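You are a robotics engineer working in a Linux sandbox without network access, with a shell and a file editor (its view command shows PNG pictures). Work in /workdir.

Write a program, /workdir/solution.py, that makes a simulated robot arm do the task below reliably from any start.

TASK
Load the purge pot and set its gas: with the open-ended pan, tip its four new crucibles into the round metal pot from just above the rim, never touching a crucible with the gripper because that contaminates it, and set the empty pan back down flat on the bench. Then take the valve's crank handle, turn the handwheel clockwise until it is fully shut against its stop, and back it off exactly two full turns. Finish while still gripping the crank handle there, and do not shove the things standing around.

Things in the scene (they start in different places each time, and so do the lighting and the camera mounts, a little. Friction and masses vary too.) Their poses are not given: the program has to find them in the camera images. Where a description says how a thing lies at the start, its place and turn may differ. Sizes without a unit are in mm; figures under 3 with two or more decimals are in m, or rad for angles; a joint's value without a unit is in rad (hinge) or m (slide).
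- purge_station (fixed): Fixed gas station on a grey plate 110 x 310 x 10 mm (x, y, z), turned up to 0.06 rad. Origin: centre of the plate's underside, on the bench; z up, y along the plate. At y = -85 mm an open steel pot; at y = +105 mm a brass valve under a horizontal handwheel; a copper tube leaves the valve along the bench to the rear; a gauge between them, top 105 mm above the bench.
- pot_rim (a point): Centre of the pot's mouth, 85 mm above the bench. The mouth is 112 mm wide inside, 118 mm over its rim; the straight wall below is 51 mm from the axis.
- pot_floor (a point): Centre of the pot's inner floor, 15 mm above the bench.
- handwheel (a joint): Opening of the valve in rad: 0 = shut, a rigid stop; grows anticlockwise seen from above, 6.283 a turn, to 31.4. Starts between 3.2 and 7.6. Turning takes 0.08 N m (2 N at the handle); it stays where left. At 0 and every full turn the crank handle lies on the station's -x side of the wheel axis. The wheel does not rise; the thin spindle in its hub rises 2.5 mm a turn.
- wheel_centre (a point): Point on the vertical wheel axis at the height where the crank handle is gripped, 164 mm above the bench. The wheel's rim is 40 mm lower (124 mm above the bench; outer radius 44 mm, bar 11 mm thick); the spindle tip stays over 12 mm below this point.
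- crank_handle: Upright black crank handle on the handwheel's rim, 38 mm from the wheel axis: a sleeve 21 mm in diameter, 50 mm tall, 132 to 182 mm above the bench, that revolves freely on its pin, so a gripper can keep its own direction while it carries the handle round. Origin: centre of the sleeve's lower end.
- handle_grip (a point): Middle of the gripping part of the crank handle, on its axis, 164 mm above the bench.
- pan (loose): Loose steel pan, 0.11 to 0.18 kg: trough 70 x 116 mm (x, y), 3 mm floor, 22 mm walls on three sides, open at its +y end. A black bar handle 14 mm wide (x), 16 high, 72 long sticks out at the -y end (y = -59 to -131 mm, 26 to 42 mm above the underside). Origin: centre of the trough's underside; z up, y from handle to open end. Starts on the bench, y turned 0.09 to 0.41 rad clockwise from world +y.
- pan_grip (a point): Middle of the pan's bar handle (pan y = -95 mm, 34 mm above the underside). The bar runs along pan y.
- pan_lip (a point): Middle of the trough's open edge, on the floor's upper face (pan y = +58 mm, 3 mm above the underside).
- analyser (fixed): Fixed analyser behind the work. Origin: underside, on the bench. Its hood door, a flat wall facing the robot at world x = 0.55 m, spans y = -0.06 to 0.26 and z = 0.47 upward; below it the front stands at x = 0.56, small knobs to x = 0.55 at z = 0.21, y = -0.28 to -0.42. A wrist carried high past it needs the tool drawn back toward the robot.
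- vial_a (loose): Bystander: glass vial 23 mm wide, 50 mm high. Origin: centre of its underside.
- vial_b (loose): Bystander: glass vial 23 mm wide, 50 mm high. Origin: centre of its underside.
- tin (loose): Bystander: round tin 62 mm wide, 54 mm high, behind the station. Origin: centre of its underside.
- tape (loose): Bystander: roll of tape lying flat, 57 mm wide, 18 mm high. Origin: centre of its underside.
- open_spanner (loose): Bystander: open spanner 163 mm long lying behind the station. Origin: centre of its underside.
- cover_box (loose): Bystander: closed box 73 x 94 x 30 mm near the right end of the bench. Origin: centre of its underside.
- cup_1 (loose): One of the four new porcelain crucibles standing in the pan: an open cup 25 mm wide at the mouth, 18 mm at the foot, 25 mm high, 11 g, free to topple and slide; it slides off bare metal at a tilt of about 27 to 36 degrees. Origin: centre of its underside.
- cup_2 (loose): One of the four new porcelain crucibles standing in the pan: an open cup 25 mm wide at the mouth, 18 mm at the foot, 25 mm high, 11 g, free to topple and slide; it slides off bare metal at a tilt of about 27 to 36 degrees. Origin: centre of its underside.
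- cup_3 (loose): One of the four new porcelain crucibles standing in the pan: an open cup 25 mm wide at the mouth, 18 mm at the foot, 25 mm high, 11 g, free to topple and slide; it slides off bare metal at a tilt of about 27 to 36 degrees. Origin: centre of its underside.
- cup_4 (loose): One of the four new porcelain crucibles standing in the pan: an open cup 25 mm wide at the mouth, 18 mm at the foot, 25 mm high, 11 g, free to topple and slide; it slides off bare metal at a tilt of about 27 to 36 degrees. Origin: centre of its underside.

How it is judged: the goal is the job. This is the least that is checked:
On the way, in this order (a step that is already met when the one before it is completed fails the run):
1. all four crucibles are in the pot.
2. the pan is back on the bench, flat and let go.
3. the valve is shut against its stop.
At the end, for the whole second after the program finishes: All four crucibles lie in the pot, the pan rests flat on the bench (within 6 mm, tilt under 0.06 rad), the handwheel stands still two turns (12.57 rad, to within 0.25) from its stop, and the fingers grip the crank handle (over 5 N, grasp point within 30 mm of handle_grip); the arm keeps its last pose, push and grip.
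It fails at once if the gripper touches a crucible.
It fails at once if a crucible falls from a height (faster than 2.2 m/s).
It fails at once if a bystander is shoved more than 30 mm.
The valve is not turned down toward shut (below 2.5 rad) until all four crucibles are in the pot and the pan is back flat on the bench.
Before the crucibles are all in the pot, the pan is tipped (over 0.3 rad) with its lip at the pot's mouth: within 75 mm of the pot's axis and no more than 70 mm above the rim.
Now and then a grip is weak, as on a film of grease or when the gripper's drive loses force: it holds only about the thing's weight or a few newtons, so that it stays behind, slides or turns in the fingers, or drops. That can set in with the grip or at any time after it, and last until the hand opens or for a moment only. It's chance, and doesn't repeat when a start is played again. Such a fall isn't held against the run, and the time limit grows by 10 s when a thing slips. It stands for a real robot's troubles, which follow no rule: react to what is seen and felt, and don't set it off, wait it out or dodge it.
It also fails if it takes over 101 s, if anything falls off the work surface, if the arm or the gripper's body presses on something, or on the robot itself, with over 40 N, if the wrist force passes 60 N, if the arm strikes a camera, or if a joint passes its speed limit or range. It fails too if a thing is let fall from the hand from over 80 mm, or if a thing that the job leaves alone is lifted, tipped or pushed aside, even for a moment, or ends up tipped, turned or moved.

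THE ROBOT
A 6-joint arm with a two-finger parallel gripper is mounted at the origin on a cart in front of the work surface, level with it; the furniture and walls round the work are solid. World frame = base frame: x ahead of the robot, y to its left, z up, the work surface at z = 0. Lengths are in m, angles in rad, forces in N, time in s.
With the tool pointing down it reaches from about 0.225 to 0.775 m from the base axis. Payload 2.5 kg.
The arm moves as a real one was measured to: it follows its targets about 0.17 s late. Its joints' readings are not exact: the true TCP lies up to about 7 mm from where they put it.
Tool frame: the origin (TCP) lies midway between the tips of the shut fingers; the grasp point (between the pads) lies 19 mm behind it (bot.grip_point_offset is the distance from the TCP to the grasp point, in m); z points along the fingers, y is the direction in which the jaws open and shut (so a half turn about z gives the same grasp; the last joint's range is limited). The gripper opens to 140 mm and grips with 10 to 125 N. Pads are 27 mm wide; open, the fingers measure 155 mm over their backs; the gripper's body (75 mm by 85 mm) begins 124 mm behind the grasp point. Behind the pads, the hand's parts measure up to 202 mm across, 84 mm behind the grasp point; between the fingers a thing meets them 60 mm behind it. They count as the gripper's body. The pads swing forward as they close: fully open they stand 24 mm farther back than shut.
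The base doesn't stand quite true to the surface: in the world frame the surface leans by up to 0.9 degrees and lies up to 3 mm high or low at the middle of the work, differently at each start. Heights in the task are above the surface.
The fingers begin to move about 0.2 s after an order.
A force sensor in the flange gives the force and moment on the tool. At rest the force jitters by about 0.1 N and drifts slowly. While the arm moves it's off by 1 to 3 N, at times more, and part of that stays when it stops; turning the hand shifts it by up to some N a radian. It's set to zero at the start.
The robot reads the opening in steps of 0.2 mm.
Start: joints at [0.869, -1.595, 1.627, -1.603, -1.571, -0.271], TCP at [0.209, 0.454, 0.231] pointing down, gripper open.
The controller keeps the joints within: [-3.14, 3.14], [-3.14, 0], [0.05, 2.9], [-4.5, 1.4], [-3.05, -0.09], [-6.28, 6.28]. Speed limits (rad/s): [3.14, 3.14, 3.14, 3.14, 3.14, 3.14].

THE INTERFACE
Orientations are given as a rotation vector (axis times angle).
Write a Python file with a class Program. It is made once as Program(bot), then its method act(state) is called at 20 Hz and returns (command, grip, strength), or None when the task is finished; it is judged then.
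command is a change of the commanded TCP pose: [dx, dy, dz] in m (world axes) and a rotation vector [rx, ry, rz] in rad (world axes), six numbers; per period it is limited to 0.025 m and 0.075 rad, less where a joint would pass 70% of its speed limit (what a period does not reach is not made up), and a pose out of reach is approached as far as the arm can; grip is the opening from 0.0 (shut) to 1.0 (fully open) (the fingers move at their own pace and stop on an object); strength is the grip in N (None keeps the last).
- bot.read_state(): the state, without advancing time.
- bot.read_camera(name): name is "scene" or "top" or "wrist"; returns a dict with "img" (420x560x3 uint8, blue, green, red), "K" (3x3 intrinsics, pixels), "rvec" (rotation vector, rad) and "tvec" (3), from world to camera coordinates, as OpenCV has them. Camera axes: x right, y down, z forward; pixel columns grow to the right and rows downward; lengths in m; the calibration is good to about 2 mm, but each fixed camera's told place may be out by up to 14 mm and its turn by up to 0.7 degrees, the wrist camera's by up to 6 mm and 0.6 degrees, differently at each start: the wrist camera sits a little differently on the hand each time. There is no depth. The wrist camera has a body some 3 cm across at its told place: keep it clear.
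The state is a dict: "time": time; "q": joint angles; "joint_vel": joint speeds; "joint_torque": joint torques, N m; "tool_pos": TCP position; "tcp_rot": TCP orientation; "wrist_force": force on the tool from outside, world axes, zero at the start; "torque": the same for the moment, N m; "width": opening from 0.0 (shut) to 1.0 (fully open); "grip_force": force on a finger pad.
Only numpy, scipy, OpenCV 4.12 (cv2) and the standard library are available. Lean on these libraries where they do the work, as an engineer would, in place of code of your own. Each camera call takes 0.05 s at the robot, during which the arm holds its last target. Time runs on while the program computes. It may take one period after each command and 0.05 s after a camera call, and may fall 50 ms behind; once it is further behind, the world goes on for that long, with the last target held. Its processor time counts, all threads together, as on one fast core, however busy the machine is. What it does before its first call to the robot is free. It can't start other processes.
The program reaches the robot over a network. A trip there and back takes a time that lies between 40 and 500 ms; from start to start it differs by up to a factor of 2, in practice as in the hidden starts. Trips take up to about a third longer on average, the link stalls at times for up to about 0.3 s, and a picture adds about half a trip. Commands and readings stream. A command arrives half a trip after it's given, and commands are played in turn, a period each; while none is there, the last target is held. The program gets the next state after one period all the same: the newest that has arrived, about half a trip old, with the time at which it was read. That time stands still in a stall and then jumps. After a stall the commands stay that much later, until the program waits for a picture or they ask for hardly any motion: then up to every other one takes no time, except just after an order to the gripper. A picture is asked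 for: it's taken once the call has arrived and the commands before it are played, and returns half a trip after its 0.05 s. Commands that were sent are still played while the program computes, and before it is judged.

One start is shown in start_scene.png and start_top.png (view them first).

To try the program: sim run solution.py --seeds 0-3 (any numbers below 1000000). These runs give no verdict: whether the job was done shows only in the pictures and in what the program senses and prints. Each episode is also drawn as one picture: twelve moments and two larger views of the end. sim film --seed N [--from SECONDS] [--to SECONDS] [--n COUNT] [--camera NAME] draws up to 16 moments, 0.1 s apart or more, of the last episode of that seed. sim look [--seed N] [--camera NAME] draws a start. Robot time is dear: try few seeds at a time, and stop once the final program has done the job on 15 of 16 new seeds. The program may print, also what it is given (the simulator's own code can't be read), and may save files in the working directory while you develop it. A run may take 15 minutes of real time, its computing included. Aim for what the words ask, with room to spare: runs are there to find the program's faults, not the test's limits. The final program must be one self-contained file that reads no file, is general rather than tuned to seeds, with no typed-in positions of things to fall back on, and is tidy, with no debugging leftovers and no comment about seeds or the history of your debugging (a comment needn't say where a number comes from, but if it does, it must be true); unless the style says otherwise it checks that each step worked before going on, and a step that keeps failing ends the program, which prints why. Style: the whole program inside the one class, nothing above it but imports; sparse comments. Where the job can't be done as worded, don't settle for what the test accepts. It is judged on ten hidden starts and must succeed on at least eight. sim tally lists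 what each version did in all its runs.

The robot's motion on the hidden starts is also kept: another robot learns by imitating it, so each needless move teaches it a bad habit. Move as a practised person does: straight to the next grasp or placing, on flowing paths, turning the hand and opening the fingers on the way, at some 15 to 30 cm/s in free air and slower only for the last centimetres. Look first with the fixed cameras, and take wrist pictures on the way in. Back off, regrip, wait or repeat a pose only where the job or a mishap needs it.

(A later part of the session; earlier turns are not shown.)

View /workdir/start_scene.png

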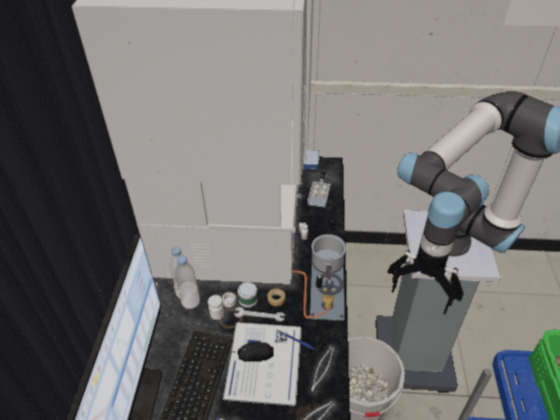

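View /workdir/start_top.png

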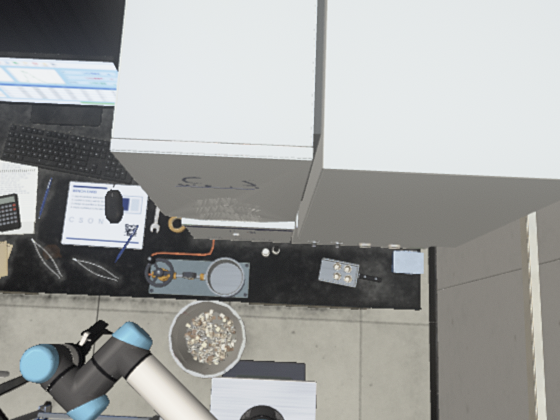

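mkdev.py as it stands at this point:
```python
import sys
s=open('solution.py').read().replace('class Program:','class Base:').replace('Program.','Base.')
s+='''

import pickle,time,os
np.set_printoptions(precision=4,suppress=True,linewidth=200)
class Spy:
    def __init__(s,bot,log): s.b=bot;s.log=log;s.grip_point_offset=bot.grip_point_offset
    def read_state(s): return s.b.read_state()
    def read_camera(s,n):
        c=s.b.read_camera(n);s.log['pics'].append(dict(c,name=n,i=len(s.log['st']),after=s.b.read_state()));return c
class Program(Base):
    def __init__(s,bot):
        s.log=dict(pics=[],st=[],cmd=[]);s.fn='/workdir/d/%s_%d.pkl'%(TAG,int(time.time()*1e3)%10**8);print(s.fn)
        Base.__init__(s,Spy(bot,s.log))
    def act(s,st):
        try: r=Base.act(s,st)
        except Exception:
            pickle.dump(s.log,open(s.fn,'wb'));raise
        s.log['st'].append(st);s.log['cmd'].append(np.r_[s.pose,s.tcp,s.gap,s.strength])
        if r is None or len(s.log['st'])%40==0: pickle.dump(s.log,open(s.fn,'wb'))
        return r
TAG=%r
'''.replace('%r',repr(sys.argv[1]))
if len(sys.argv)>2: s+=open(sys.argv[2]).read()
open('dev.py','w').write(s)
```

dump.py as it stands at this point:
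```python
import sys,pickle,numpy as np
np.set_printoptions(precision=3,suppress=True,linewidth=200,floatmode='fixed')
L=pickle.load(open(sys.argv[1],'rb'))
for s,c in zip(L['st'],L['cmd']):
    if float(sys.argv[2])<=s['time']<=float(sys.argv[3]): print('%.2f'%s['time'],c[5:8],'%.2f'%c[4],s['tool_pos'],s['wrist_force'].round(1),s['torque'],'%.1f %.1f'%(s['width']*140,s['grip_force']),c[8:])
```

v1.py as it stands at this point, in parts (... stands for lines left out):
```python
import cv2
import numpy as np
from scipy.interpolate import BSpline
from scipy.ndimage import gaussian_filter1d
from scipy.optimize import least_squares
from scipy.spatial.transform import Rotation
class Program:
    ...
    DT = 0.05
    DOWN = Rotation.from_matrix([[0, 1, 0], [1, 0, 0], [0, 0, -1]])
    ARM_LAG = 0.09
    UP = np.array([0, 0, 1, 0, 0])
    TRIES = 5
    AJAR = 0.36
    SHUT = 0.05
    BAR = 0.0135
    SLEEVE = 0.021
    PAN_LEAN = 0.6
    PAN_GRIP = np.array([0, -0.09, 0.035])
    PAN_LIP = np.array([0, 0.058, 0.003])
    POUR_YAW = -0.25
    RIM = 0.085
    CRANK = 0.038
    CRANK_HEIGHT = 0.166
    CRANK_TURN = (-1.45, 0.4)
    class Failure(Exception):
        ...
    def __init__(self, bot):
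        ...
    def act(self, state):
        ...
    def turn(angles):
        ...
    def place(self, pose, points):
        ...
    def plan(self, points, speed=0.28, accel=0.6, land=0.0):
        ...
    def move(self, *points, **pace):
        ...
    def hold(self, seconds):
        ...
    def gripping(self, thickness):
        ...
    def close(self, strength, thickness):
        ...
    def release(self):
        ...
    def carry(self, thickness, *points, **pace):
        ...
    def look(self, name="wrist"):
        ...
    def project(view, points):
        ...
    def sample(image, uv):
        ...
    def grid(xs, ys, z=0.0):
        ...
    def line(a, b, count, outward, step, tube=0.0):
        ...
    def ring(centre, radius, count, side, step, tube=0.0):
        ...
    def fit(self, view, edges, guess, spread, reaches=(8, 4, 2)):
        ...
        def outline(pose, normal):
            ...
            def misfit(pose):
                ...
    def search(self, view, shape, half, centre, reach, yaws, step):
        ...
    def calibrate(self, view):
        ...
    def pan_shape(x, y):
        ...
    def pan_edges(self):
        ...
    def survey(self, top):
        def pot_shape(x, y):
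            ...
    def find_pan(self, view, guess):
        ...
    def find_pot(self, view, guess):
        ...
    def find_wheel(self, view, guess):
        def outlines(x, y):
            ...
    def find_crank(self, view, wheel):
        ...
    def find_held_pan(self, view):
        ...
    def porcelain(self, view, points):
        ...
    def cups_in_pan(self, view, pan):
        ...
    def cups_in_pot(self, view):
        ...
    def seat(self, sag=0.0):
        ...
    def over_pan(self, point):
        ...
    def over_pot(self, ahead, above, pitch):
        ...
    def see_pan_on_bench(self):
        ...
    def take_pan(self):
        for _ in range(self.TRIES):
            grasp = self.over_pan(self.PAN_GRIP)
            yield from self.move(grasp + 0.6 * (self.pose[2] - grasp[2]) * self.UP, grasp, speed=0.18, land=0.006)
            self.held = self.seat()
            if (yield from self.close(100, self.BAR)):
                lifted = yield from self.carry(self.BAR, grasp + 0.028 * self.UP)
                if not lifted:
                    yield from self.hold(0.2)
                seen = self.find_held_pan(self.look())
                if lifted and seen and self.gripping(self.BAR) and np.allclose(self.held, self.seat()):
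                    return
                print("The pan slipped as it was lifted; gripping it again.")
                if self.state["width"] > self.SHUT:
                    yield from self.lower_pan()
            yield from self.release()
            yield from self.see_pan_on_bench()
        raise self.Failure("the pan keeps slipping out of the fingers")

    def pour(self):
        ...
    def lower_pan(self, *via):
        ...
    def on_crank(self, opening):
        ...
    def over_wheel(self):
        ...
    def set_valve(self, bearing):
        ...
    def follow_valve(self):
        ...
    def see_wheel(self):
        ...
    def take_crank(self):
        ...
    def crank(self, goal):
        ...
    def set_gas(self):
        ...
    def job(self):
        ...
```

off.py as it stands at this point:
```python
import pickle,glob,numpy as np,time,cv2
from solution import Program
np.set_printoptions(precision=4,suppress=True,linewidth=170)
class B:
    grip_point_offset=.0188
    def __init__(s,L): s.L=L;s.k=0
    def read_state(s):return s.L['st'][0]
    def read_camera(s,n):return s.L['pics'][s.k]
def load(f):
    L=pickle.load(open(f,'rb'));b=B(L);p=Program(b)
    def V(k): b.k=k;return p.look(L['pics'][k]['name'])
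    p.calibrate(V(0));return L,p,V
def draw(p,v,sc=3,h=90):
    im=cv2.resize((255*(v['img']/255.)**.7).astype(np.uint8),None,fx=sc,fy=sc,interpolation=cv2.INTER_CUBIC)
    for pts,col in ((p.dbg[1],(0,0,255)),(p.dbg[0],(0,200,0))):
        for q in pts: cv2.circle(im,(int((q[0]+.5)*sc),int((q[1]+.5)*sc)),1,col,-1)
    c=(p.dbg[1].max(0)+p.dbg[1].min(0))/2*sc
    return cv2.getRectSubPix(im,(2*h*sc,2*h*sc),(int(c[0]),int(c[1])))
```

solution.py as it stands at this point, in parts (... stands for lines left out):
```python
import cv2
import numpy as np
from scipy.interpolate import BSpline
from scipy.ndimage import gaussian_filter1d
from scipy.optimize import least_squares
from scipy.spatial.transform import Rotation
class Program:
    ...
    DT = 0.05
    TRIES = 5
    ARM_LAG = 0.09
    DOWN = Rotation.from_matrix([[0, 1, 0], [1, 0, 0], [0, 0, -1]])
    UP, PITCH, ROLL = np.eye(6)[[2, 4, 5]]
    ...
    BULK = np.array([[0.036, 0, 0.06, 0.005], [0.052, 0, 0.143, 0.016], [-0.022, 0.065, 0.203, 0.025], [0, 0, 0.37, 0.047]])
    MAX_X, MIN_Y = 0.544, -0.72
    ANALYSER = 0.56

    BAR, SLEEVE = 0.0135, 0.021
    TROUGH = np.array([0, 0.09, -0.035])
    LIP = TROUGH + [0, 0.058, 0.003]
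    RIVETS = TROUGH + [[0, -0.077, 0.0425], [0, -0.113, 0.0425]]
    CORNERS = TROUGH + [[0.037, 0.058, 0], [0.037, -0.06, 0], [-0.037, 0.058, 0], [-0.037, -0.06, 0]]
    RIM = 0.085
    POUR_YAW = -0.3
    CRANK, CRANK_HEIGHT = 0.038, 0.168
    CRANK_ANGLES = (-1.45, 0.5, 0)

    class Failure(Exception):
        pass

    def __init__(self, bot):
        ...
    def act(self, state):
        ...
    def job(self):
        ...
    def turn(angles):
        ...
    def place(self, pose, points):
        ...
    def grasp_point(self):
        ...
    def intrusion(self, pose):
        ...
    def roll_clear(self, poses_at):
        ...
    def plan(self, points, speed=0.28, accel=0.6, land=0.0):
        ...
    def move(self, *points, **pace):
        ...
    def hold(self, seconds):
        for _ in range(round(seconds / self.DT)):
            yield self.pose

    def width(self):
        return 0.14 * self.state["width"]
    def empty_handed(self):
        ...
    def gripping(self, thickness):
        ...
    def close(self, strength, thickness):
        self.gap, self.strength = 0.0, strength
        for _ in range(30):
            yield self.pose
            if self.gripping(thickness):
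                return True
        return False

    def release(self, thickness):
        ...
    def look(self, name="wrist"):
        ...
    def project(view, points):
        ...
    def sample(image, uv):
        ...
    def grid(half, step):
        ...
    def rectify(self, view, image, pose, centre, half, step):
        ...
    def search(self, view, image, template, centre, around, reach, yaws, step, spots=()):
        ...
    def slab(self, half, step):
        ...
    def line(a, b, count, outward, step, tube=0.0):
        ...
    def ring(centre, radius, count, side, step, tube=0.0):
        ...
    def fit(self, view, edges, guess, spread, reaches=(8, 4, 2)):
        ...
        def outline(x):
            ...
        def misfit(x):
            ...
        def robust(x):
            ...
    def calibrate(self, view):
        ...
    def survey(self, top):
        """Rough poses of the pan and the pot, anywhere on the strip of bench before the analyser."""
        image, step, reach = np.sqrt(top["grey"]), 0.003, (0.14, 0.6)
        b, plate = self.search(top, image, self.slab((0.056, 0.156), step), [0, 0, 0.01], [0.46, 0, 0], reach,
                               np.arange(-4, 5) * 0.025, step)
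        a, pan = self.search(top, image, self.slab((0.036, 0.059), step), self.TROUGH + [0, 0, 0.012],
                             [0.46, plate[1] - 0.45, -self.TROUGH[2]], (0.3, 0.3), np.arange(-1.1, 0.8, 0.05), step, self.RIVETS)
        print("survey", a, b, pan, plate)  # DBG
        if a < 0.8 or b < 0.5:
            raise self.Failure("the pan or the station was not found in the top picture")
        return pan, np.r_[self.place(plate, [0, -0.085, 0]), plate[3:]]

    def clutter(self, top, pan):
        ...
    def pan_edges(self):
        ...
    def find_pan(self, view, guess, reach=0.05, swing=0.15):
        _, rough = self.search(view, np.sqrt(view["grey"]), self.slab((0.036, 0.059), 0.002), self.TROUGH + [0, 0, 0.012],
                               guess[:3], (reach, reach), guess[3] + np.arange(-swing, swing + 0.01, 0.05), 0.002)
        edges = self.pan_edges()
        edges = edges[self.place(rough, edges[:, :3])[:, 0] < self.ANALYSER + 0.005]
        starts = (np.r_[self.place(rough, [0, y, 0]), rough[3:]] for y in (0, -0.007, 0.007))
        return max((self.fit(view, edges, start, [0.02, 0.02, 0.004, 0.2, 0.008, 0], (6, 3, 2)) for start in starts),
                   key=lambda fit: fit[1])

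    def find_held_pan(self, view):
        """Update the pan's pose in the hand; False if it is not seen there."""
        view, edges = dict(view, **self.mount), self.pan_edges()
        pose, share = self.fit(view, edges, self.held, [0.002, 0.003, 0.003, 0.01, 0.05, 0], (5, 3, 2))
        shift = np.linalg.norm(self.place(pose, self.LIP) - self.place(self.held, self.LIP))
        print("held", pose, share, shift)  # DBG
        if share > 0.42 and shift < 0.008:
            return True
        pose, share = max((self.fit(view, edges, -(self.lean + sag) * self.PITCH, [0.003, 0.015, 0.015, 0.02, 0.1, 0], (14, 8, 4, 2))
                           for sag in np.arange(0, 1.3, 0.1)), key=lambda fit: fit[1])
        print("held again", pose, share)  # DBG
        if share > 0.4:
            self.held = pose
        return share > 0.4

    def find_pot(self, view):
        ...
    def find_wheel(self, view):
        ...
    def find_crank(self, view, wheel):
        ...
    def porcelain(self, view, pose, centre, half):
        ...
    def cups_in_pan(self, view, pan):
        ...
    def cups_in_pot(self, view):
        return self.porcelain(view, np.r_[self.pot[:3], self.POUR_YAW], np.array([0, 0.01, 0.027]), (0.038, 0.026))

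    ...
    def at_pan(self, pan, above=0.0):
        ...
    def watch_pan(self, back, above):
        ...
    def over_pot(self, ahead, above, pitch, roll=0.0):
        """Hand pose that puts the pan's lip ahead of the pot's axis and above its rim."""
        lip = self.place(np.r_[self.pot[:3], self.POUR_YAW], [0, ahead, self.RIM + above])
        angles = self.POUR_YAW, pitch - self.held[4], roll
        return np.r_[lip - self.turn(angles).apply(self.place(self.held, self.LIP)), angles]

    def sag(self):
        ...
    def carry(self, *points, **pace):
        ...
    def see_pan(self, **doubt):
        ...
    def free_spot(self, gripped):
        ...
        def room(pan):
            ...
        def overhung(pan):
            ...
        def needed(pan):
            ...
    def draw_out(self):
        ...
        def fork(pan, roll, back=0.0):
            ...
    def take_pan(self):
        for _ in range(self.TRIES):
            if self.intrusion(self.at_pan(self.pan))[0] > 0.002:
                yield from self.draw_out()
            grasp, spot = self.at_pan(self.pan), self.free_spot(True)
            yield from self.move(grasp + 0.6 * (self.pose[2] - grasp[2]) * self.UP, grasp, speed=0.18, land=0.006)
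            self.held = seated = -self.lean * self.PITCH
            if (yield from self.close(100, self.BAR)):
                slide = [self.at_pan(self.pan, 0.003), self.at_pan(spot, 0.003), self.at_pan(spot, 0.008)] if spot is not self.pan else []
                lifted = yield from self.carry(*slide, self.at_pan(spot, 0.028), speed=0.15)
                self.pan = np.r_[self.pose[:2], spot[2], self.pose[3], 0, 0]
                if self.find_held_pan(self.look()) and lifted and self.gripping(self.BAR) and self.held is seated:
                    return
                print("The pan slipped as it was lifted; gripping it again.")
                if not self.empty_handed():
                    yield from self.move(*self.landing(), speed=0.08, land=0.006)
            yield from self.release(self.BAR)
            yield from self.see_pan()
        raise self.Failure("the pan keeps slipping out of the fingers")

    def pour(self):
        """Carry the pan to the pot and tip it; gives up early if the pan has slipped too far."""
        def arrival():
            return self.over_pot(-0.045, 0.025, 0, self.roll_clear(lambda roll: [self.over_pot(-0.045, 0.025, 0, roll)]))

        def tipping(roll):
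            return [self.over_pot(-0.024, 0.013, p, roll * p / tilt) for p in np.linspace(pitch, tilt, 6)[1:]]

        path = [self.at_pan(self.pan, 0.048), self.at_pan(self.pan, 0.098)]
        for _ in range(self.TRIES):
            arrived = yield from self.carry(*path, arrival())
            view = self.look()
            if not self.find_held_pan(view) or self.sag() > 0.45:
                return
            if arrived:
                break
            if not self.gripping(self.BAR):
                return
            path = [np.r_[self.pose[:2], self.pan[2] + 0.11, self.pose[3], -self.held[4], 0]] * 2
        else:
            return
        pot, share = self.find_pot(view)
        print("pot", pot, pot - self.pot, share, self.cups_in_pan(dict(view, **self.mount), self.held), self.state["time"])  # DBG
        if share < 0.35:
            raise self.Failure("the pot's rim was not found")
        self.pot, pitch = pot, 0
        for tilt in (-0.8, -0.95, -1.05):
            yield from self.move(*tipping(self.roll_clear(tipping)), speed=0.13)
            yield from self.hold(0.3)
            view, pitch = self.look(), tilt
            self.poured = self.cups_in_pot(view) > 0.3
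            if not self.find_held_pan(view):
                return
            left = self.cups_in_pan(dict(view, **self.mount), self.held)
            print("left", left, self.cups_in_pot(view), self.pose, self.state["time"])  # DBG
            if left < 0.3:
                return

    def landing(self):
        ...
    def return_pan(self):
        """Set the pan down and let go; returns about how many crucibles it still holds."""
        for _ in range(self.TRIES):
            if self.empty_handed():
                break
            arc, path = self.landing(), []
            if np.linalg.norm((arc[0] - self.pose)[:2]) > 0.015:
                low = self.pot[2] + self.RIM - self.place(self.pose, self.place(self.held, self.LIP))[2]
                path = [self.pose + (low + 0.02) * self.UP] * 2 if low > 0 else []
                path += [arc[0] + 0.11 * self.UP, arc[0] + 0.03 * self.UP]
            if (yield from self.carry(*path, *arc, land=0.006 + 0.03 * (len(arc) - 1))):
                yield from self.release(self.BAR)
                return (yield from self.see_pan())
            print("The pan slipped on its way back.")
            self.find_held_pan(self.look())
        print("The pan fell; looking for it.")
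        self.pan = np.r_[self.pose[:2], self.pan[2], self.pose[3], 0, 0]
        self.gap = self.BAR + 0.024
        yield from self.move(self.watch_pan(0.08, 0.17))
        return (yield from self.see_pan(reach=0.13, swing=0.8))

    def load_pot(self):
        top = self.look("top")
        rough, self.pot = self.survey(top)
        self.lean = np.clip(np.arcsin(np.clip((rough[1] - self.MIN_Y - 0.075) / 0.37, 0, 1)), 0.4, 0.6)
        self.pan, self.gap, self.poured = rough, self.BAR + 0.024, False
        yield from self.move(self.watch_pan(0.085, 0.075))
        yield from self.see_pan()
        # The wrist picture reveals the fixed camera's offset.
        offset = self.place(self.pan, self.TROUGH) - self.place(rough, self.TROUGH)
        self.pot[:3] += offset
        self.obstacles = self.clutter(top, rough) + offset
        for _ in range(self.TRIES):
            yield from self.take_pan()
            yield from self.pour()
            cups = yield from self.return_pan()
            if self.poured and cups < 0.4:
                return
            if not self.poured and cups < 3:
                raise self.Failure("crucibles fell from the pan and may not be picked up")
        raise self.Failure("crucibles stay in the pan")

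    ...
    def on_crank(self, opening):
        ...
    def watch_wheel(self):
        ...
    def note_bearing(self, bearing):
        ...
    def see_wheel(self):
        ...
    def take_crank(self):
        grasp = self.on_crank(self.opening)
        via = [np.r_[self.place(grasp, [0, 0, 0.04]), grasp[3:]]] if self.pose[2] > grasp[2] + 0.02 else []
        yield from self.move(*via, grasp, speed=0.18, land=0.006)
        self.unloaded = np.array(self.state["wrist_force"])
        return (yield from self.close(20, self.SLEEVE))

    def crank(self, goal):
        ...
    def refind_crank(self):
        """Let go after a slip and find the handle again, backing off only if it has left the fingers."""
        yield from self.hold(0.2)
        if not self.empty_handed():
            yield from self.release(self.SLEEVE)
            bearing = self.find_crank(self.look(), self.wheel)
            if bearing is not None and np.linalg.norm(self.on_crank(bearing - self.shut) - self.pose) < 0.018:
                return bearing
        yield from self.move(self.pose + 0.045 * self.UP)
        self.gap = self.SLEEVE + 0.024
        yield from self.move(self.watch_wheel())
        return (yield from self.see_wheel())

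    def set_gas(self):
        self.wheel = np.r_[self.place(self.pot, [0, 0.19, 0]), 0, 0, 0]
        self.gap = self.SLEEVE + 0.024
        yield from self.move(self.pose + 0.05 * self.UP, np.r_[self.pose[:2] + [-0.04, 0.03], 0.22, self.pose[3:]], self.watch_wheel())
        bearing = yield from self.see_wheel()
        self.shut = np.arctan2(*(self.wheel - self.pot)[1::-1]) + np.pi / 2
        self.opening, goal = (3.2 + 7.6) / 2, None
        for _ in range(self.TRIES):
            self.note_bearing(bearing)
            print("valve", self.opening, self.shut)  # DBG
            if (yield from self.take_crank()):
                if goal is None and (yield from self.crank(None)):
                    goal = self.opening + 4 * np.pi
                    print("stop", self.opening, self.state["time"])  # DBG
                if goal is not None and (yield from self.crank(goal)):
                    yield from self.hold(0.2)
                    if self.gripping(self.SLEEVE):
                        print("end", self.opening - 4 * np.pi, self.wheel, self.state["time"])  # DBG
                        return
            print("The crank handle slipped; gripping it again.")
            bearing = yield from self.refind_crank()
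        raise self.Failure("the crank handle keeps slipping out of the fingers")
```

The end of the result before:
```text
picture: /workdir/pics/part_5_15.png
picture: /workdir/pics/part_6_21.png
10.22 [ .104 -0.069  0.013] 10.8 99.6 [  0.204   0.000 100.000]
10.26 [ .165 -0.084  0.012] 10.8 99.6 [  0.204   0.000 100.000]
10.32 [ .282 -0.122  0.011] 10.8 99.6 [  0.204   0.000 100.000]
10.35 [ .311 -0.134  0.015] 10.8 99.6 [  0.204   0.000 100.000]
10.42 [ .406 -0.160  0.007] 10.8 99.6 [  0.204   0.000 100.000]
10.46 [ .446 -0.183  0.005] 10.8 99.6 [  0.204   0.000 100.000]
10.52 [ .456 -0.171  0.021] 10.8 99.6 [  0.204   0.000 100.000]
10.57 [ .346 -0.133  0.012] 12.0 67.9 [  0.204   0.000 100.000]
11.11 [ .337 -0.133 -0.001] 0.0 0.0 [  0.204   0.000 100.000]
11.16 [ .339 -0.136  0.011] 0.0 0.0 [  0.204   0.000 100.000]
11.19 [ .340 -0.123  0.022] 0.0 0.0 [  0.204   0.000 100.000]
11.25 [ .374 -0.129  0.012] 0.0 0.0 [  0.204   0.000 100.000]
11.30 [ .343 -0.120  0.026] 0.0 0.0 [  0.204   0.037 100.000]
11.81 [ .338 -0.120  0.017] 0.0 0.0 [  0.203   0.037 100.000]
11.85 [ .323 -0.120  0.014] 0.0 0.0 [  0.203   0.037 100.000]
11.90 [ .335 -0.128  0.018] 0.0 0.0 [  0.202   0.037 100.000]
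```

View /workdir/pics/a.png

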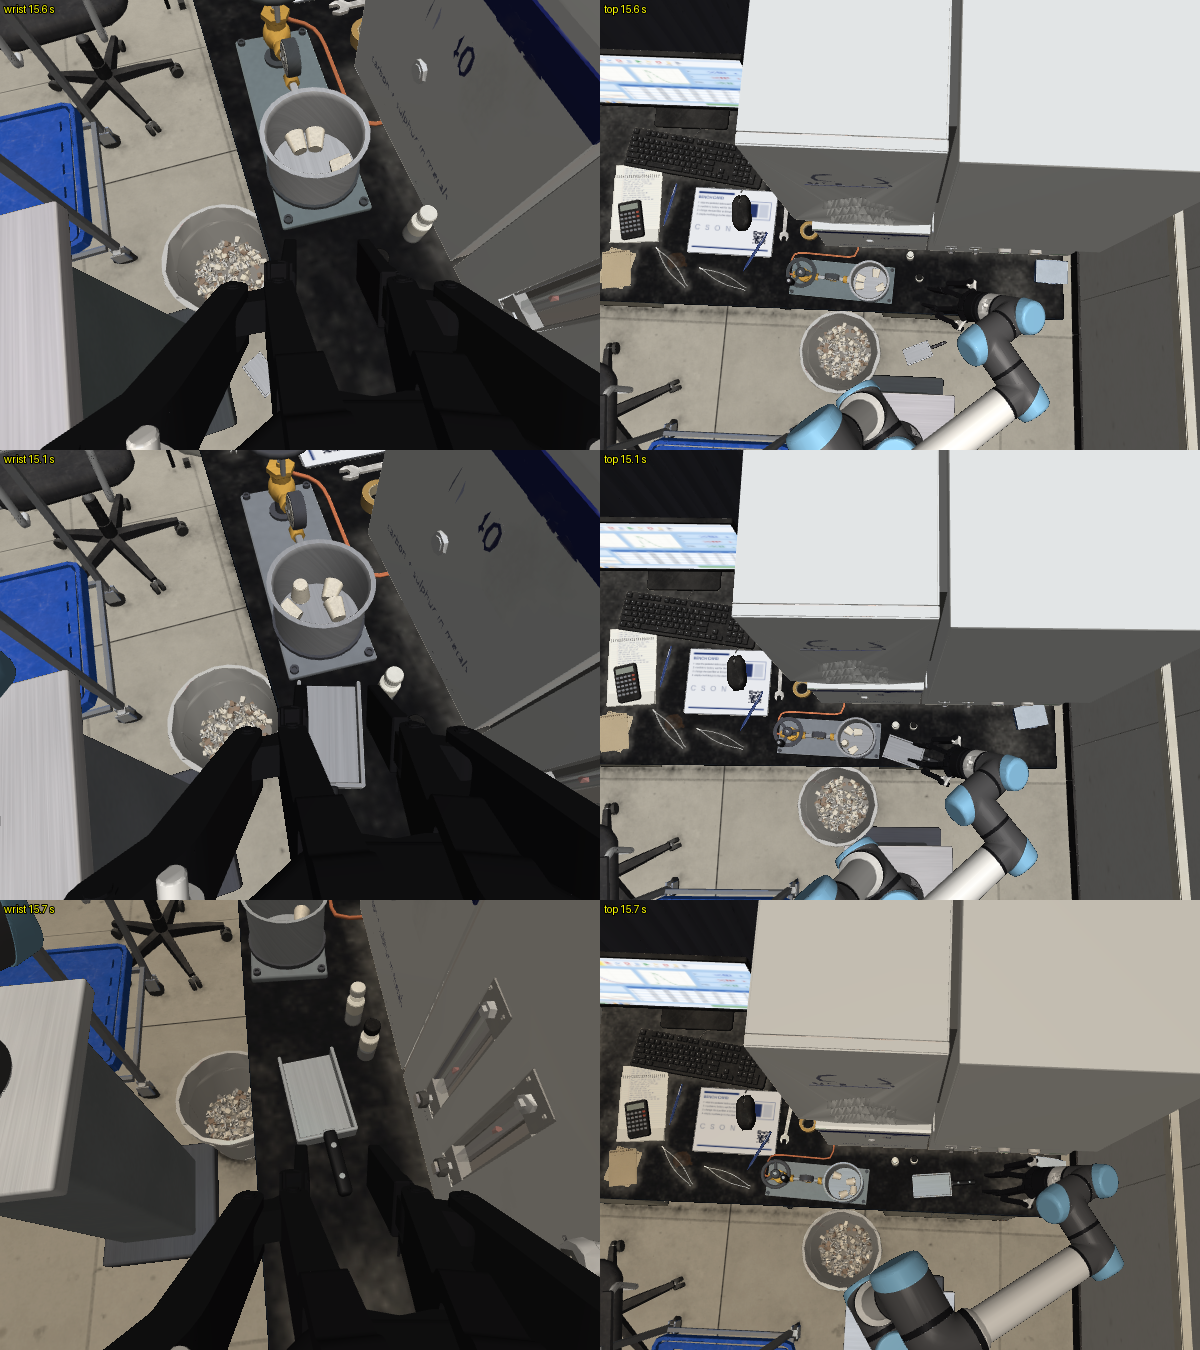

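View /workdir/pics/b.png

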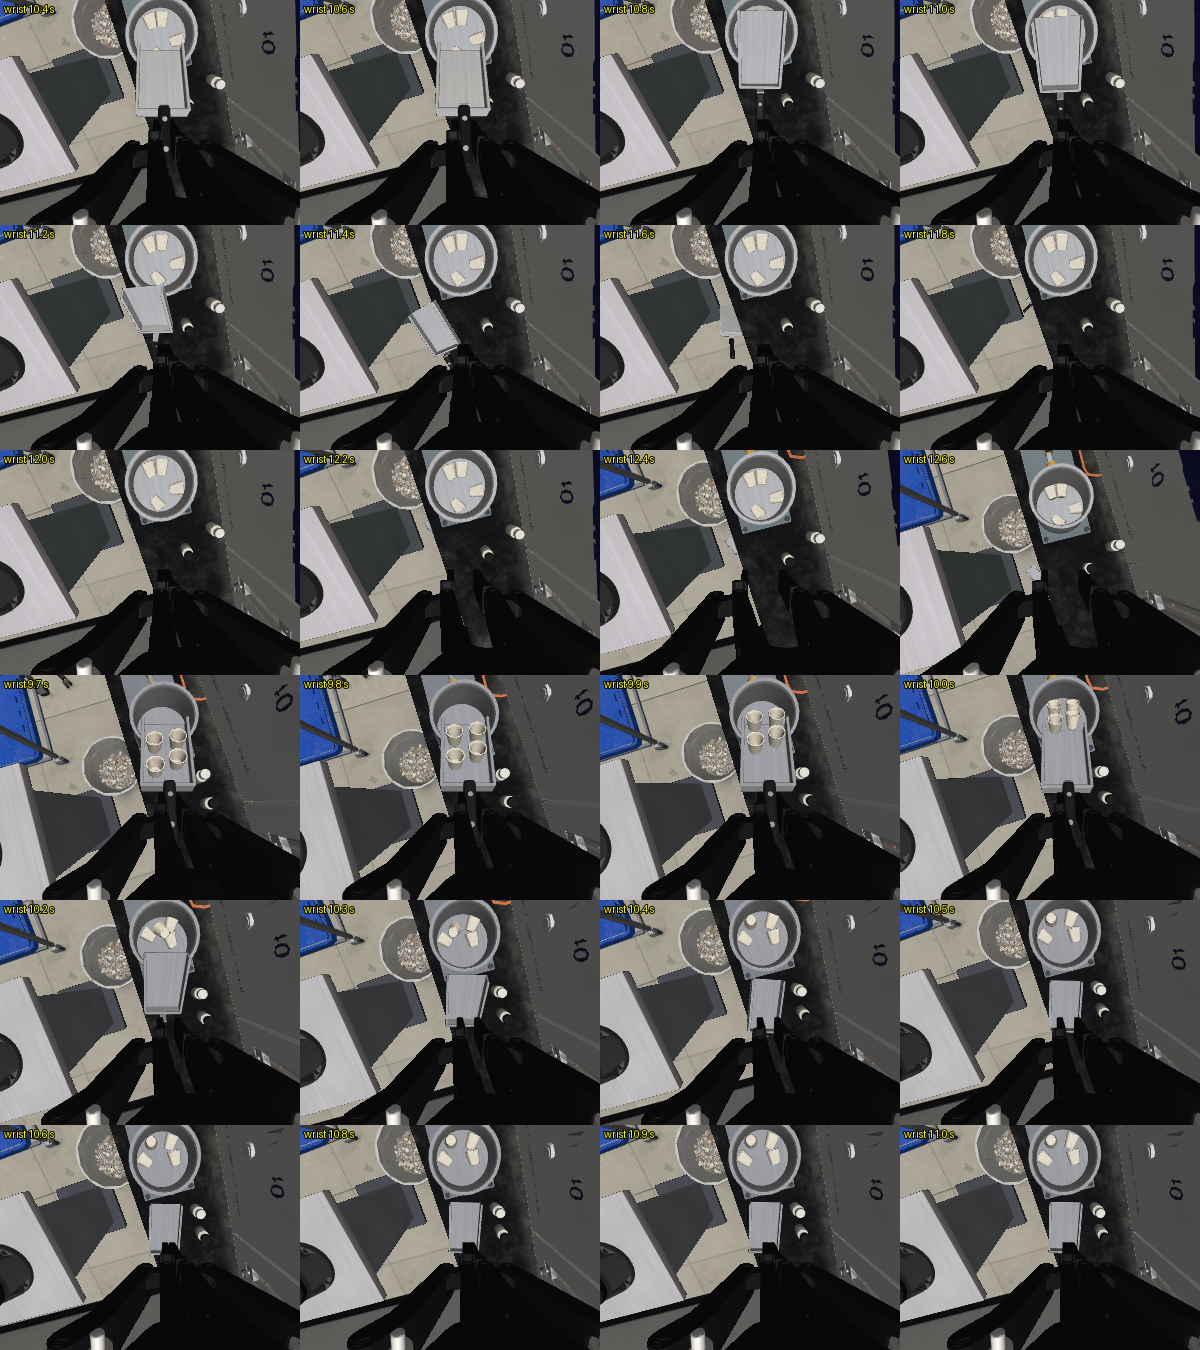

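```bash
cd /workdir; python3 - <<'E'
s=open('solution.py').read()
s=s.replace("    POUR_YAW = -0.3\n","").replace("self.POUR_YAW","self.pour_yaw")
s=s.replace('''        self.obstacles = self.clutter''','''        # Pour along the bench, turning the handle toward the robot only as the analyser demands.
        self.pour_yaw = np.clip(5 * (self.MAX_X - 0.085 - self.pot[0]), -0.35, 0)
        self.obstacles = self.clutter''')
s=s.replace('''        if share > 0.4:
            self.held = pose
        return share > 0.4
''','''        seen = share > 0.4 and np.linalg.norm(pose[:3]) < 0.05
        self.held = pose if seen else -(self.lean + 1.2) * self.PITCH
        return seen
''').replace('''"""Update the pan's pose in the hand; False if it is not seen there."""''','''"""Update the pan's pose in the hand; False if it is not seen, when it is taken to hang behind the fingers."""''')
s=s.replace('''                if self.find_held_pan(self.look()) and lifted and self.gripping(self.BAR) and self.held is seated:
                    return
                print("The pan slipped as it was lifted; gripping it again.")
                if not self.empty_handed():
''','''                seen = self.find_held_pan(self.look())
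                yield self.pose
                if lifted and self.gripping(self.BAR) and self.held is seated:
                    return
                print("The pan slipped as it was lifted; gripping it again.")
                if seen and not self.empty_handed():
''')
s=s.replace('''            if self.empty_handed():
                break
            arc''','''            yield self.pose
            if self.empty_handed():
                break
            arc''')
s=s.replace('''            self.find_held_pan(self.look())
        print("The pan fell''','''            if not self.empty_handed():
                self.find_held_pan(self.look())
        print("The pan fell''')
s=s.replace("self.watch_pan(0.08, 0.17)","self.watch_pan(0.2, 0.15)").replace("reach=0.13, swing=0.8","reach=0.15, swing=1.0")
open('solution.py','w').write(s)
E
echo "[('pour',2.6,99,14.0),('return_pan',0.7,99,13.95),('pour',0.8,0.05,14.2),('crank',0.4,99,24)]" > plan.txt; echo 0 > cnt.txt; python3 mkdev.py i3 inj.py; sim run dev.py --seeds 30,31,34,35 | grep -vE "^    (cal|survey)"
```

```text
seed 30: ran (17.05 s, 0.52 s of it while the program computed)
  peaks (forces smoothed over 0.04 s; joint_speed as a share of its limit): {'wrist_N': 6.85, 'joint_speed': 0.46}
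  printed:
    /workdir/d/i3_21410991.pkl
    INJECT ('return_pan', 0.7, 99, 13.95)
    pan [ 0.4141 -0.2478  0.0322 -0.5169  0.0047  0.    ] 0.9361702127659575 4.19 3.7667
    held [ 0.0009 -0.0008 -0.0034  0.0019 -0.5835  0.    ] 0.9148936170212766 0.0020185038203063446
    held [ 0.0009 -0.0003 -0.004  -0.002  -0.598   0.    ] 0.7340425531914894 0.003984955871465623
    pot [ 0.4598  0.113  -0.0004  0.025   0.      0.    ] [0.0001 0.0014 0.0024 0.     0.     0.    ] 0.6666666666666666 4.205 7.7833
    held [ 0.0007 -0.0001 -0.0034  0.0012 -0.6174  0.    ] 0.5425531914893617 0.005624059930132705
    left 0.0 1.6783333333333332 [ 0.4594  0.0089  0.226  -0.0032 -0.2     0.    ] 10.0417
    inject at 10.85
    inject at 10.9
    The pan slipped on its way back.
    held [ 0.0024 -0.0001  0.0026 -0.0115 -0.5826  0.    ] 0.09574468085106383 0.005977511915931731
    held again [ 0.0003 -0.0188 -0.035  -0.0185 -1.5358  0.    ] 0.46808510638297873
    The pan slipped on its way back.
    The pan fell; looking for it.
    pan [ 0.3019 -0.0681  0.0322  0.0089 -0.0017  0.    ] 0.3191489361702128 0.0 14.5917
    pan [ 0.2985 -0.0782  0.0354  0.0103  0.0053  0.    ] 0.26595744680851063 0.0 15.125
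    Stopped: the pan is not seen lying flat on the bench
seed 31: ran (18.07 s, 0.66 s of it while the program computed)
  peaks (forces smoothed over 0.04 s; joint_speed as a share of its limit): {'wrist_N': 4.84, 'joint_speed': 0.4}
  printed:
    /workdir/d/i3_21411042.pkl
    INJECT ('pour', 0.8, 0.05, 14.2)
    pan [ 0.4658 -0.3389  0.0303 -0.136   0.0015  0.    ] 0.9042553191489362 4.265 4.2583
    held [ 0.0008 -0.007  -0.0121 -0.0025 -0.5954  0.    ] 0.8085106382978723 0.013359447652204506
    held again [ 0.0009 -0.0075 -0.0133 -0.0017 -0.5892  0.    ] 0.8404255319148937
    The pan slipped as it was lifted; gripping it again.
    pan [ 0.4654 -0.3395  0.0293 -0.1388  0.0063  0.    ] 0.8723404255319149 3.9233333333333333 7.6167
    held [ 0.0009 -0.0002 -0.001  -0.0009 -0.591   0.    ] 0.8404255319148937 0.0012869644303308068
    held [ 0.0007 -0.0048 -0.0111  0.0081 -0.4712  0.    ] 0.3829787234042553 0.009076309787730288
    held again [ 0.0009 -0.0037 -0.0044 -0.0028 -0.6396  0.    ] 0.648936170212766
    pot [ 0.5067  0.0281 -0.0013  0.      0.      0.    ] [-0.0001 -0.0009  0.0034  0.      0.      0.    ] 0.6416666666666667 4.305 10.9417
    held [ 0.0009 -0.0049 -0.0055 -0.0037 -0.6419  0.    ] 0.5319148936170213 0.0019544833842231974
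    left 0.0 2.4566666666666666 [ 0.4768 -0.0674  0.2288 -0.2388 -0.1604 -0.04  ] 13.4583
    pan [ 0.4651 -0.3403  0.0291 -0.1405  0.0086  0.    ] 0.8617021276595744 0.0 16.45
seed 34: ran (13.86 s, 0.35 s of it while the program computed)
  peaks (forces smoothed over 0.04 s; joint_speed as a share of its limit): {'wrist_N': 5.56, 'joint_speed': 0.44}
  printed:
    /workdir/d/i3_21410950.pkl
    INJECT ('pour', 2.6, 99, 14.0)
    pan [ 0.4317 -0.3103  0.0293 -0.4966 -0.0002  0.    ] 0.9787234042553191 5.241666666666666 4.0417
    held [ 0.0005  0.0001 -0.0016 -0.0018 -0.5962  0.    ] 0.9042553191489362 0.0014734790826457325
    held [ 0.0005  0.0003 -0.0013 -0.0037 -0.6064  0.    ] 0.7127659574468085 0.0021585568102304394
    pot [ 0.4899  0.1095 -0.002   0.025   0.      0.    ] [0.0009 0.0008 0.0037 0.     0.     0.    ] 0.7 5.068333333333333 8.125
    inject at 9.3167
    held [ 0.0003 -0.0025  0.0009 -0.005  -0.5347  0.    ] 0.13829787234042554 0.00909816812534282
    held again [-0.0037 -0.017  -0.0342 -0.0027 -1.8211  0.    ] 0.26595744680851063
    The pan fell; looking for it.
    pan [ 0.4621 -0.1108  0.0302 -0.4339  0.0043  0.    ] 0.9574468085106383 0.0 12.25
seed 35: ran (33.0 s, 0.14 s of it while the program computed)
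  peaks (forces smoothed over 0.04 s; joint_speed as a share of its limit): {'wrist_N': 21.07, 'joint_speed': 0.54}
  printed:
    /workdir/d/i3_21411285.pkl
    INJECT ('crank', 0.4, 99, 24)
    pan [ 0.4779 -0.2947  0.0317  0.0115  0.0005  0.    ] 0.9574468085106383 4.906666666666666 4.1583
    spot False [ 0.4711 -0.2948  0.0317  0.0115  0.      0.    ] [-0.0068 -0.0001  0.     -0.      0.      0.    ] 0.02 0.02
    roll -0.04
    pan [ 0.4725 -0.294   0.0308 -0.0508  0.0103  0.    ] 0.9148936170212766 4.94 6.1333
    held [ 0.0005  0.     -0.0007  0.0026 -0.5915  0.    ] 0.9042553191489362 0.0009903129644630588
    held [ 0.0006  0.0003 -0.0007  0.0008 -0.5998  0.    ] 0.7446808510638298 0.0009001107183479065
    pot [0.4687 0.1309 0.0023 0.075  0.     0.    ] [ 0.0019 -0.0027  0.0056  0.      0.      0.    ] 0.725 4.955 9.4167
    held [ 0.0006  0.0003 -0.0007  0.0036 -0.6173  0.    ] 0.6808510638297872 0.0029582833541671274
    left 0.0 2.15 [ 0.4646  0.0268  0.2288 -0.0388 -0.2     0.    ] 11.7417
    pan [ 0.4732 -0.2937  0.0309 -0.0486  0.0065  0.    ] 0.9148936170212766 0.0 14.7167
    wheel [0.461  0.3238 0.0031 0.     0.     0.    ] [0.0066 0.0035 0.0008 0.     0.     0.    ] 0.8 18.8583
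    crank 1.0 0.038228215649731806 3.4086173
    valve 3.6103057321266956 3.18107282440166
    inject at 21.1833
    The crank handle slipped; gripping it again.
    crank 1.0 0.038795507602510076 7.4074745
    wheel [0.4613 0.3236 0.002  0.     0.     0.    ] [-0.0003 -0.     -0.0012  0.      0.      0.    ] 0.7833333333333333 23.8
    crank 1.0 0.0397938889101399 5.947487
    valve 2.0569119780195555 3.18107282440166
    stop -0.010924475348951468 27.0333
    end -0.015096477713228751 [0.4604 0.3229 0.002  0.     0.     0.    ] 31.5833
seed 30 drawn, picture: /workdir/pics/film_62_30.png
seed 31 drawn, picture: /workdir/pics/film_62_31.png
seed 34 drawn, picture: /workdir/pics/film_62_34.png
seed 35 drawn, picture: /workdir/pics/film_62_35.png
4 run
```

```bash
cd /workdir; sim film --seed 30 --from 11.0 --to 14.3 --n 12 --camera top; python3 dump.py d/i3_21411042.pkl 5.9 7.4 | cut -c1-5,37-170;  python3 -c "
import cv2,numpy as np
cv2.imwrite('pics/a.png',np.vstack([cv2.imread('pics/film_62_%d.png'%s)[675:] for s in (30,34)]+[cv2.imread('pics/part_7_30.png')]))"
```

View /workdir/pics/a.png

```text
picture: /workdir/pics/part_7_30.png
5.92 .467 -0.328  0.015] [-0.700 -1.100  0.800] [-1.153  0.187 -0.018] 31.6 0.0 [  0.015   0.000 100.000]
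5.97 .467 -0.328  0.015] [-0.700 -1.100  0.600] [-1.145  0.179 -0.019] 19.3 0.0 [  0.015   0.000 100.000]
6.03 .467 -0.328  0.015] [-0.500 -1.800  7.200] [ 0.030 -0.173 -0.013] 10.9 97.6 [  0.015   0.000 100.000]
6.08 .467 -0.328  0.015] [-1.000 -1.000  5.200] [-0.138  0.006  0.105] 10.9 97.5 [  0.018   0.000 100.000]
6.12 .467 -0.328  0.015] [-1.000 -1.200  5.000] [-0.117  0.021  0.121] 10.9 97.5 [  0.021   0.000 100.000]
6.17 .467 -0.328  0.015] [-1.300 -0.900  5.700] [-0.095  0.031  0.122] 10.9 97.4 [  0.026   0.000 100.000]
6.22 .467 -0.328  0.015] [-0.400 -1.400  3.200] [-0.725 -0.071 -0.070] 10.8 97.1 [  0.032   0.000 100.000]
6.28 .467 -0.328  0.015] [-0.300 -1.200  0.400] [-1.108  0.058 -0.060] 13.0 29.8 [  0.032   0.000 100.000]
6.33 .467 -0.328  0.016] [-0.700 -1.300 -0.000] [-1.272  0.188  0.010] 13.9 6.9 [  0.032   0.000 100.000]
6.38 .467 -0.328  0.018] [-0.000 -1.100 -0.700] [-1.261  0.124 -0.046] 13.9 5.0 [  0.032   0.000 100.000]
6.42 .467 -0.328  0.021] [-0.200 -0.400 -0.300] [-1.254  0.147 -0.044] 13.9 4.7 [  0.032   0.000 100.000]
6.47 .467 -0.328  0.025] [-1.200 -0.500  0.700] [-1.141  0.205  0.048] 13.9 4.2 [  0.032   0.000 100.000]
6.96 .467 -0.328  0.032] [-0.400 -1.100 -1.400] [-1.585  0.231 -0.012] 8.9 102.3 [  0.031   0.000 100.000]
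7.02 .467 -0.328  0.032] [-1.000 -1.300 -1.400] [-1.578  0.230 -0.015] 8.9 102.3 [  0.030   0.000 100.000]
7.07 .467 -0.328  0.032] [-0.500 -1.300 -1.400] [-1.589  0.236 -0.014] 8.9 102.3 [  0.030   0.000 100.000]
7.12 .467 -0.328  0.032] [-0.700 -1.100 -1.100] [-1.570  0.236 -0.016] 8.9 102.3 [  0.030   0.000 100.000]
7.17 .467 -0.329  0.032] [-0.400 -1.200 -1.200] [-1.584  0.212 -0.024] 8.9 102.3 [  0.030   0.000 100.000]
7.22 .467 -0.329  0.031] [-0.200 -1.100 -0.800] [-1.555  0.215 -0.026] 8.9 102.3 [  0.030   0.037 100.000]
7.27 .467 -0.329  0.031] [-0.500 -1.300 -0.700] [-1.578  0.238 -0.028] 8.9 102.3 [  0.030   0.037 100.000]
7.31 .467 -0.329  0.031] [-0.500 -1.500 -1.000] [-1.593  0.255 -0.018] 8.9 102.3 [  0.030   0.037 100.000]
7.37 .466 -0.329  0.030] [-0.600 -1.200 -1.100] [-1.611  0.233 -0.008] 8.9 102.3 [  0.030   0.037 100.000]
```

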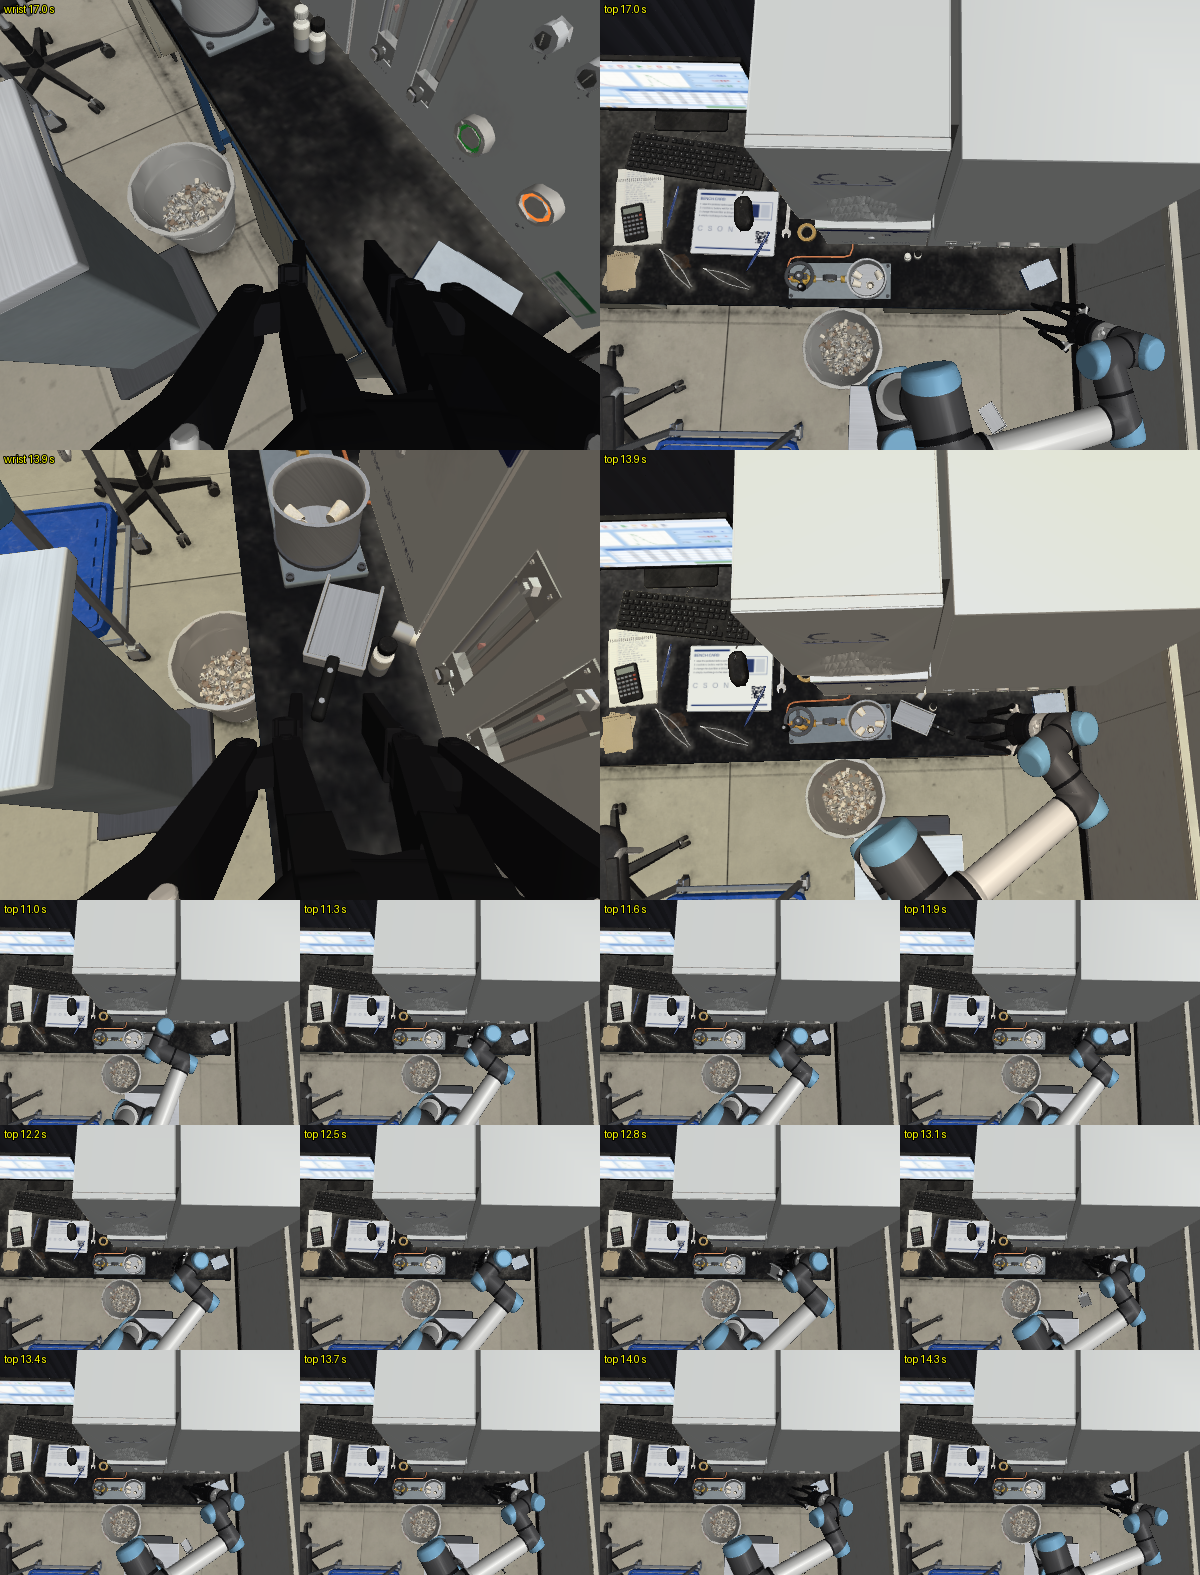

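```bash
cd /workdir; python3 - <<'E'
s=open('solution.py').read()
def rep(a,b):
    global s
    assert a in s,a
    s=s.replace(a,b)
rep('''            if self.intrusion(self.at_pan(self.pan))[0] > 0.002:
                yield from self.draw_out()
            grasp, spot = self.at_pan(self.pan), self.free_spot(True)
            yield from self.move(grasp + 0.6 * (self.pose[2] - grasp[2]) * self.UP, grasp, speed=0.18, land=0.006)
''','''            # Down at the handle the hand is below the analyser's knobs and has a little more room.
            if self.intrusion(self.at_pan(self.pan))[0] > 0.007:
                yield from self.draw_out()
            grasp, spot = self.at_pan(self.pan), self.free_spot(True)
            rise = np.r_[-max(self.intrusion(grasp)[0], 0), 0, self.pose[2] - grasp[2], 0, 0, 0]
            yield from self.move(grasp + 0.7 * rise, grasp + 0.35 * rise, grasp, speed=0.18, land=0.006)
''')
rep('''        via = [np.r_[self.place(grasp, [0, 0, 0.04]), grasp[3:]]] if self.pose[2] > grasp[2] + 0.02 else []
''','''        via = [np.r_[self.place(grasp, [0, 0, back]), grasp[3:]] for back in (0.05, 0.025) if self.pose[2] > grasp[2] + 0.02]
''')
rep("np.r_[self.pose[:2] + [-0.04, 0.03], 0.22, self.pose[3:]]","np.r_[self.pose[:2] + [-0.03, 0.06], 0.18, self.pose[3:]]")
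rep('''        def arrival():
            return self.over_pot(-0.045, 0.025, 0, self.roll_clear(lambda roll: [self.over_pot(-0.045, 0.025, 0, roll)]))
''','''        def arrival(roll):
            return [self.over_pot(-0.045, 0.025, 0, roll)]
''')
rep("self.carry(*path, arrival())","self.carry(*path, *arrival(self.roll_clear(arrival)))")
rep('''            left = self.cups_in_pan(dict(view, **self.mount), self.held)
            print("left", left,''','''            print("left", self.cups_in_pan(dict(view, **self.mount), self.held),''')
rep("if left < 0.3:","if self.cups_in_pan(dict(view, **self.mount), self.held) < 0.3:")
rep("        b, plate = self.search","        plate_score, plate = self.search")
rep("        a, pan = self.search","        pan_score, pan = self.search")
rep('"survey", a, b','"survey", pan_score, plate_score');rep("if a < 0.8 or b < 0.5","if pan_score < 0.8 or plate_score < 0.5")
rep("\n                               np.arange(-4, 5)","\n                                         np.arange(-4, 5)")
rep('''self.TROUGH + [0, 0, 0.012],
                             [0.46, plate[1] - 0.45, -self.TROUGH[2]], (0.3, 0.3), np.arange(-1.1, 0.8, 0.05), step, self.RIVETS)''','''self.TROUGH + [0, 0, 0.012],
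                                     [0.46, plate[1] - 0.45, -self.TROUGH[2]], (0.3, 0.3),
                                     np.arange(-1.1, 0.8, 0.05), step, self.RIVETS)''')
rep('''        image, step, reach = np.sqrt(top["grey"]), 0.003, (0.14, 0.6)''','''        image, step = np.sqrt(top["grey"]), 0.003''')
rep("[0.46, 0, 0], reach,","[0.46, 0, 0], (0.14, 0.6),")
rep('''        self.lean = np.clip''','''        # The hand leans back along the handle, as far as the wall allows, so that it ends the pour near upright.
        self.lean = np.clip''')
rep("        self.opening, goal =","        # The middle of the valve's starting range settles which turn the handle is on.\n        self.opening, goal =")
open('solution.py','w').write(s)
open('debug_src.py','w').write(s)
open('solution.py','w').write(''.join(l for l in s.splitlines(True) if '# DBG' not in l))
E
sed -i "s/open('solution.py')/open('debug_src.py')/" mkdev.py; sed -i 's/from solution import/from debug_src import/' off.py; grep -n "print" solution.py; sim run solution.py --seeds 100-107
```

```text
53:            print("Stopped:", failure)
457:                print("The pan slipped as it was lifted; gripping it again.")
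521:            print("The pan slipped on its way back.")
524:        print("The pan fell; looking for it.")
646:            print("The crank handle slipped; gripping it again.")
seed 100: ran (29.12 s)
  peaks (forces smoothed over 0.04 s; joint_speed as a share of its limit): {'wrist_N': 22.63, 'joint_speed': 0.52}
seed 101: ran (26.44 s)
  peaks (forces smoothed over 0.04 s; joint_speed as a share of its limit): {'wrist_N': 21.92, 'joint_speed': 0.55}
seed 102: ran (27.69 s)
  peaks (forces smoothed over 0.04 s; joint_speed as a share of its limit): {'wrist_N': 20.11, 'joint_speed': 0.49}
seed 103: ran (29.87 s)
  peaks (forces smoothed over 0.04 s; joint_speed as a share of its limit): {'wrist_N': 18.41, 'joint_speed': 0.49}
seed 104: ran (27.62 s)
  peaks (forces smoothed over 0.04 s; joint_speed as a share of its limit): {'wrist_N': 22.39, 'joint_speed': 0.51}
seed 105: ran (5.29 s)
  peaks (forces smoothed over 0.04 s; joint_speed as a share of its limit): {'wrist_N': 2.04, 'joint_speed': 0.41}
  printed:
    Stopped: the hand has no room beside the analyser
seed 106: ran (30.08 s)
  peaks (forces smoothed over 0.04 s; joint_speed as a share of its limit): {'wrist_N': 22.89, 'joint_speed': 0.52}
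seed 107: ran (30.76 s, 0.22 s of it while the program computed)
  peaks (forces smoothed over 0.04 s; joint_speed as a share of its limit): {'wrist_N': 19.88, 'joint_speed': 0.5}
  printed:
    The pan slipped as it was lifted; gripping it again.
seed 100 drawn, picture: /workdir/pics/film_70_100.png
seed 101 drawn, picture: /workdir/pics/film_70_101.png
seed 102 drawn, picture: /workdir/pics/film_70_102.png
seed 103 drawn, picture: /workdir/pics/film_70_103.png
seed 104 drawn, picture: /workdir/pics/film_70_104.png
seed 105 drawn, picture: /workdir/pics/film_70_105.png
seed 106 drawn, picture: /workdir/pics/film_70_106.png
seed 107 drawn, picture: /workdir/pics/film_70_107.png
8 run
```

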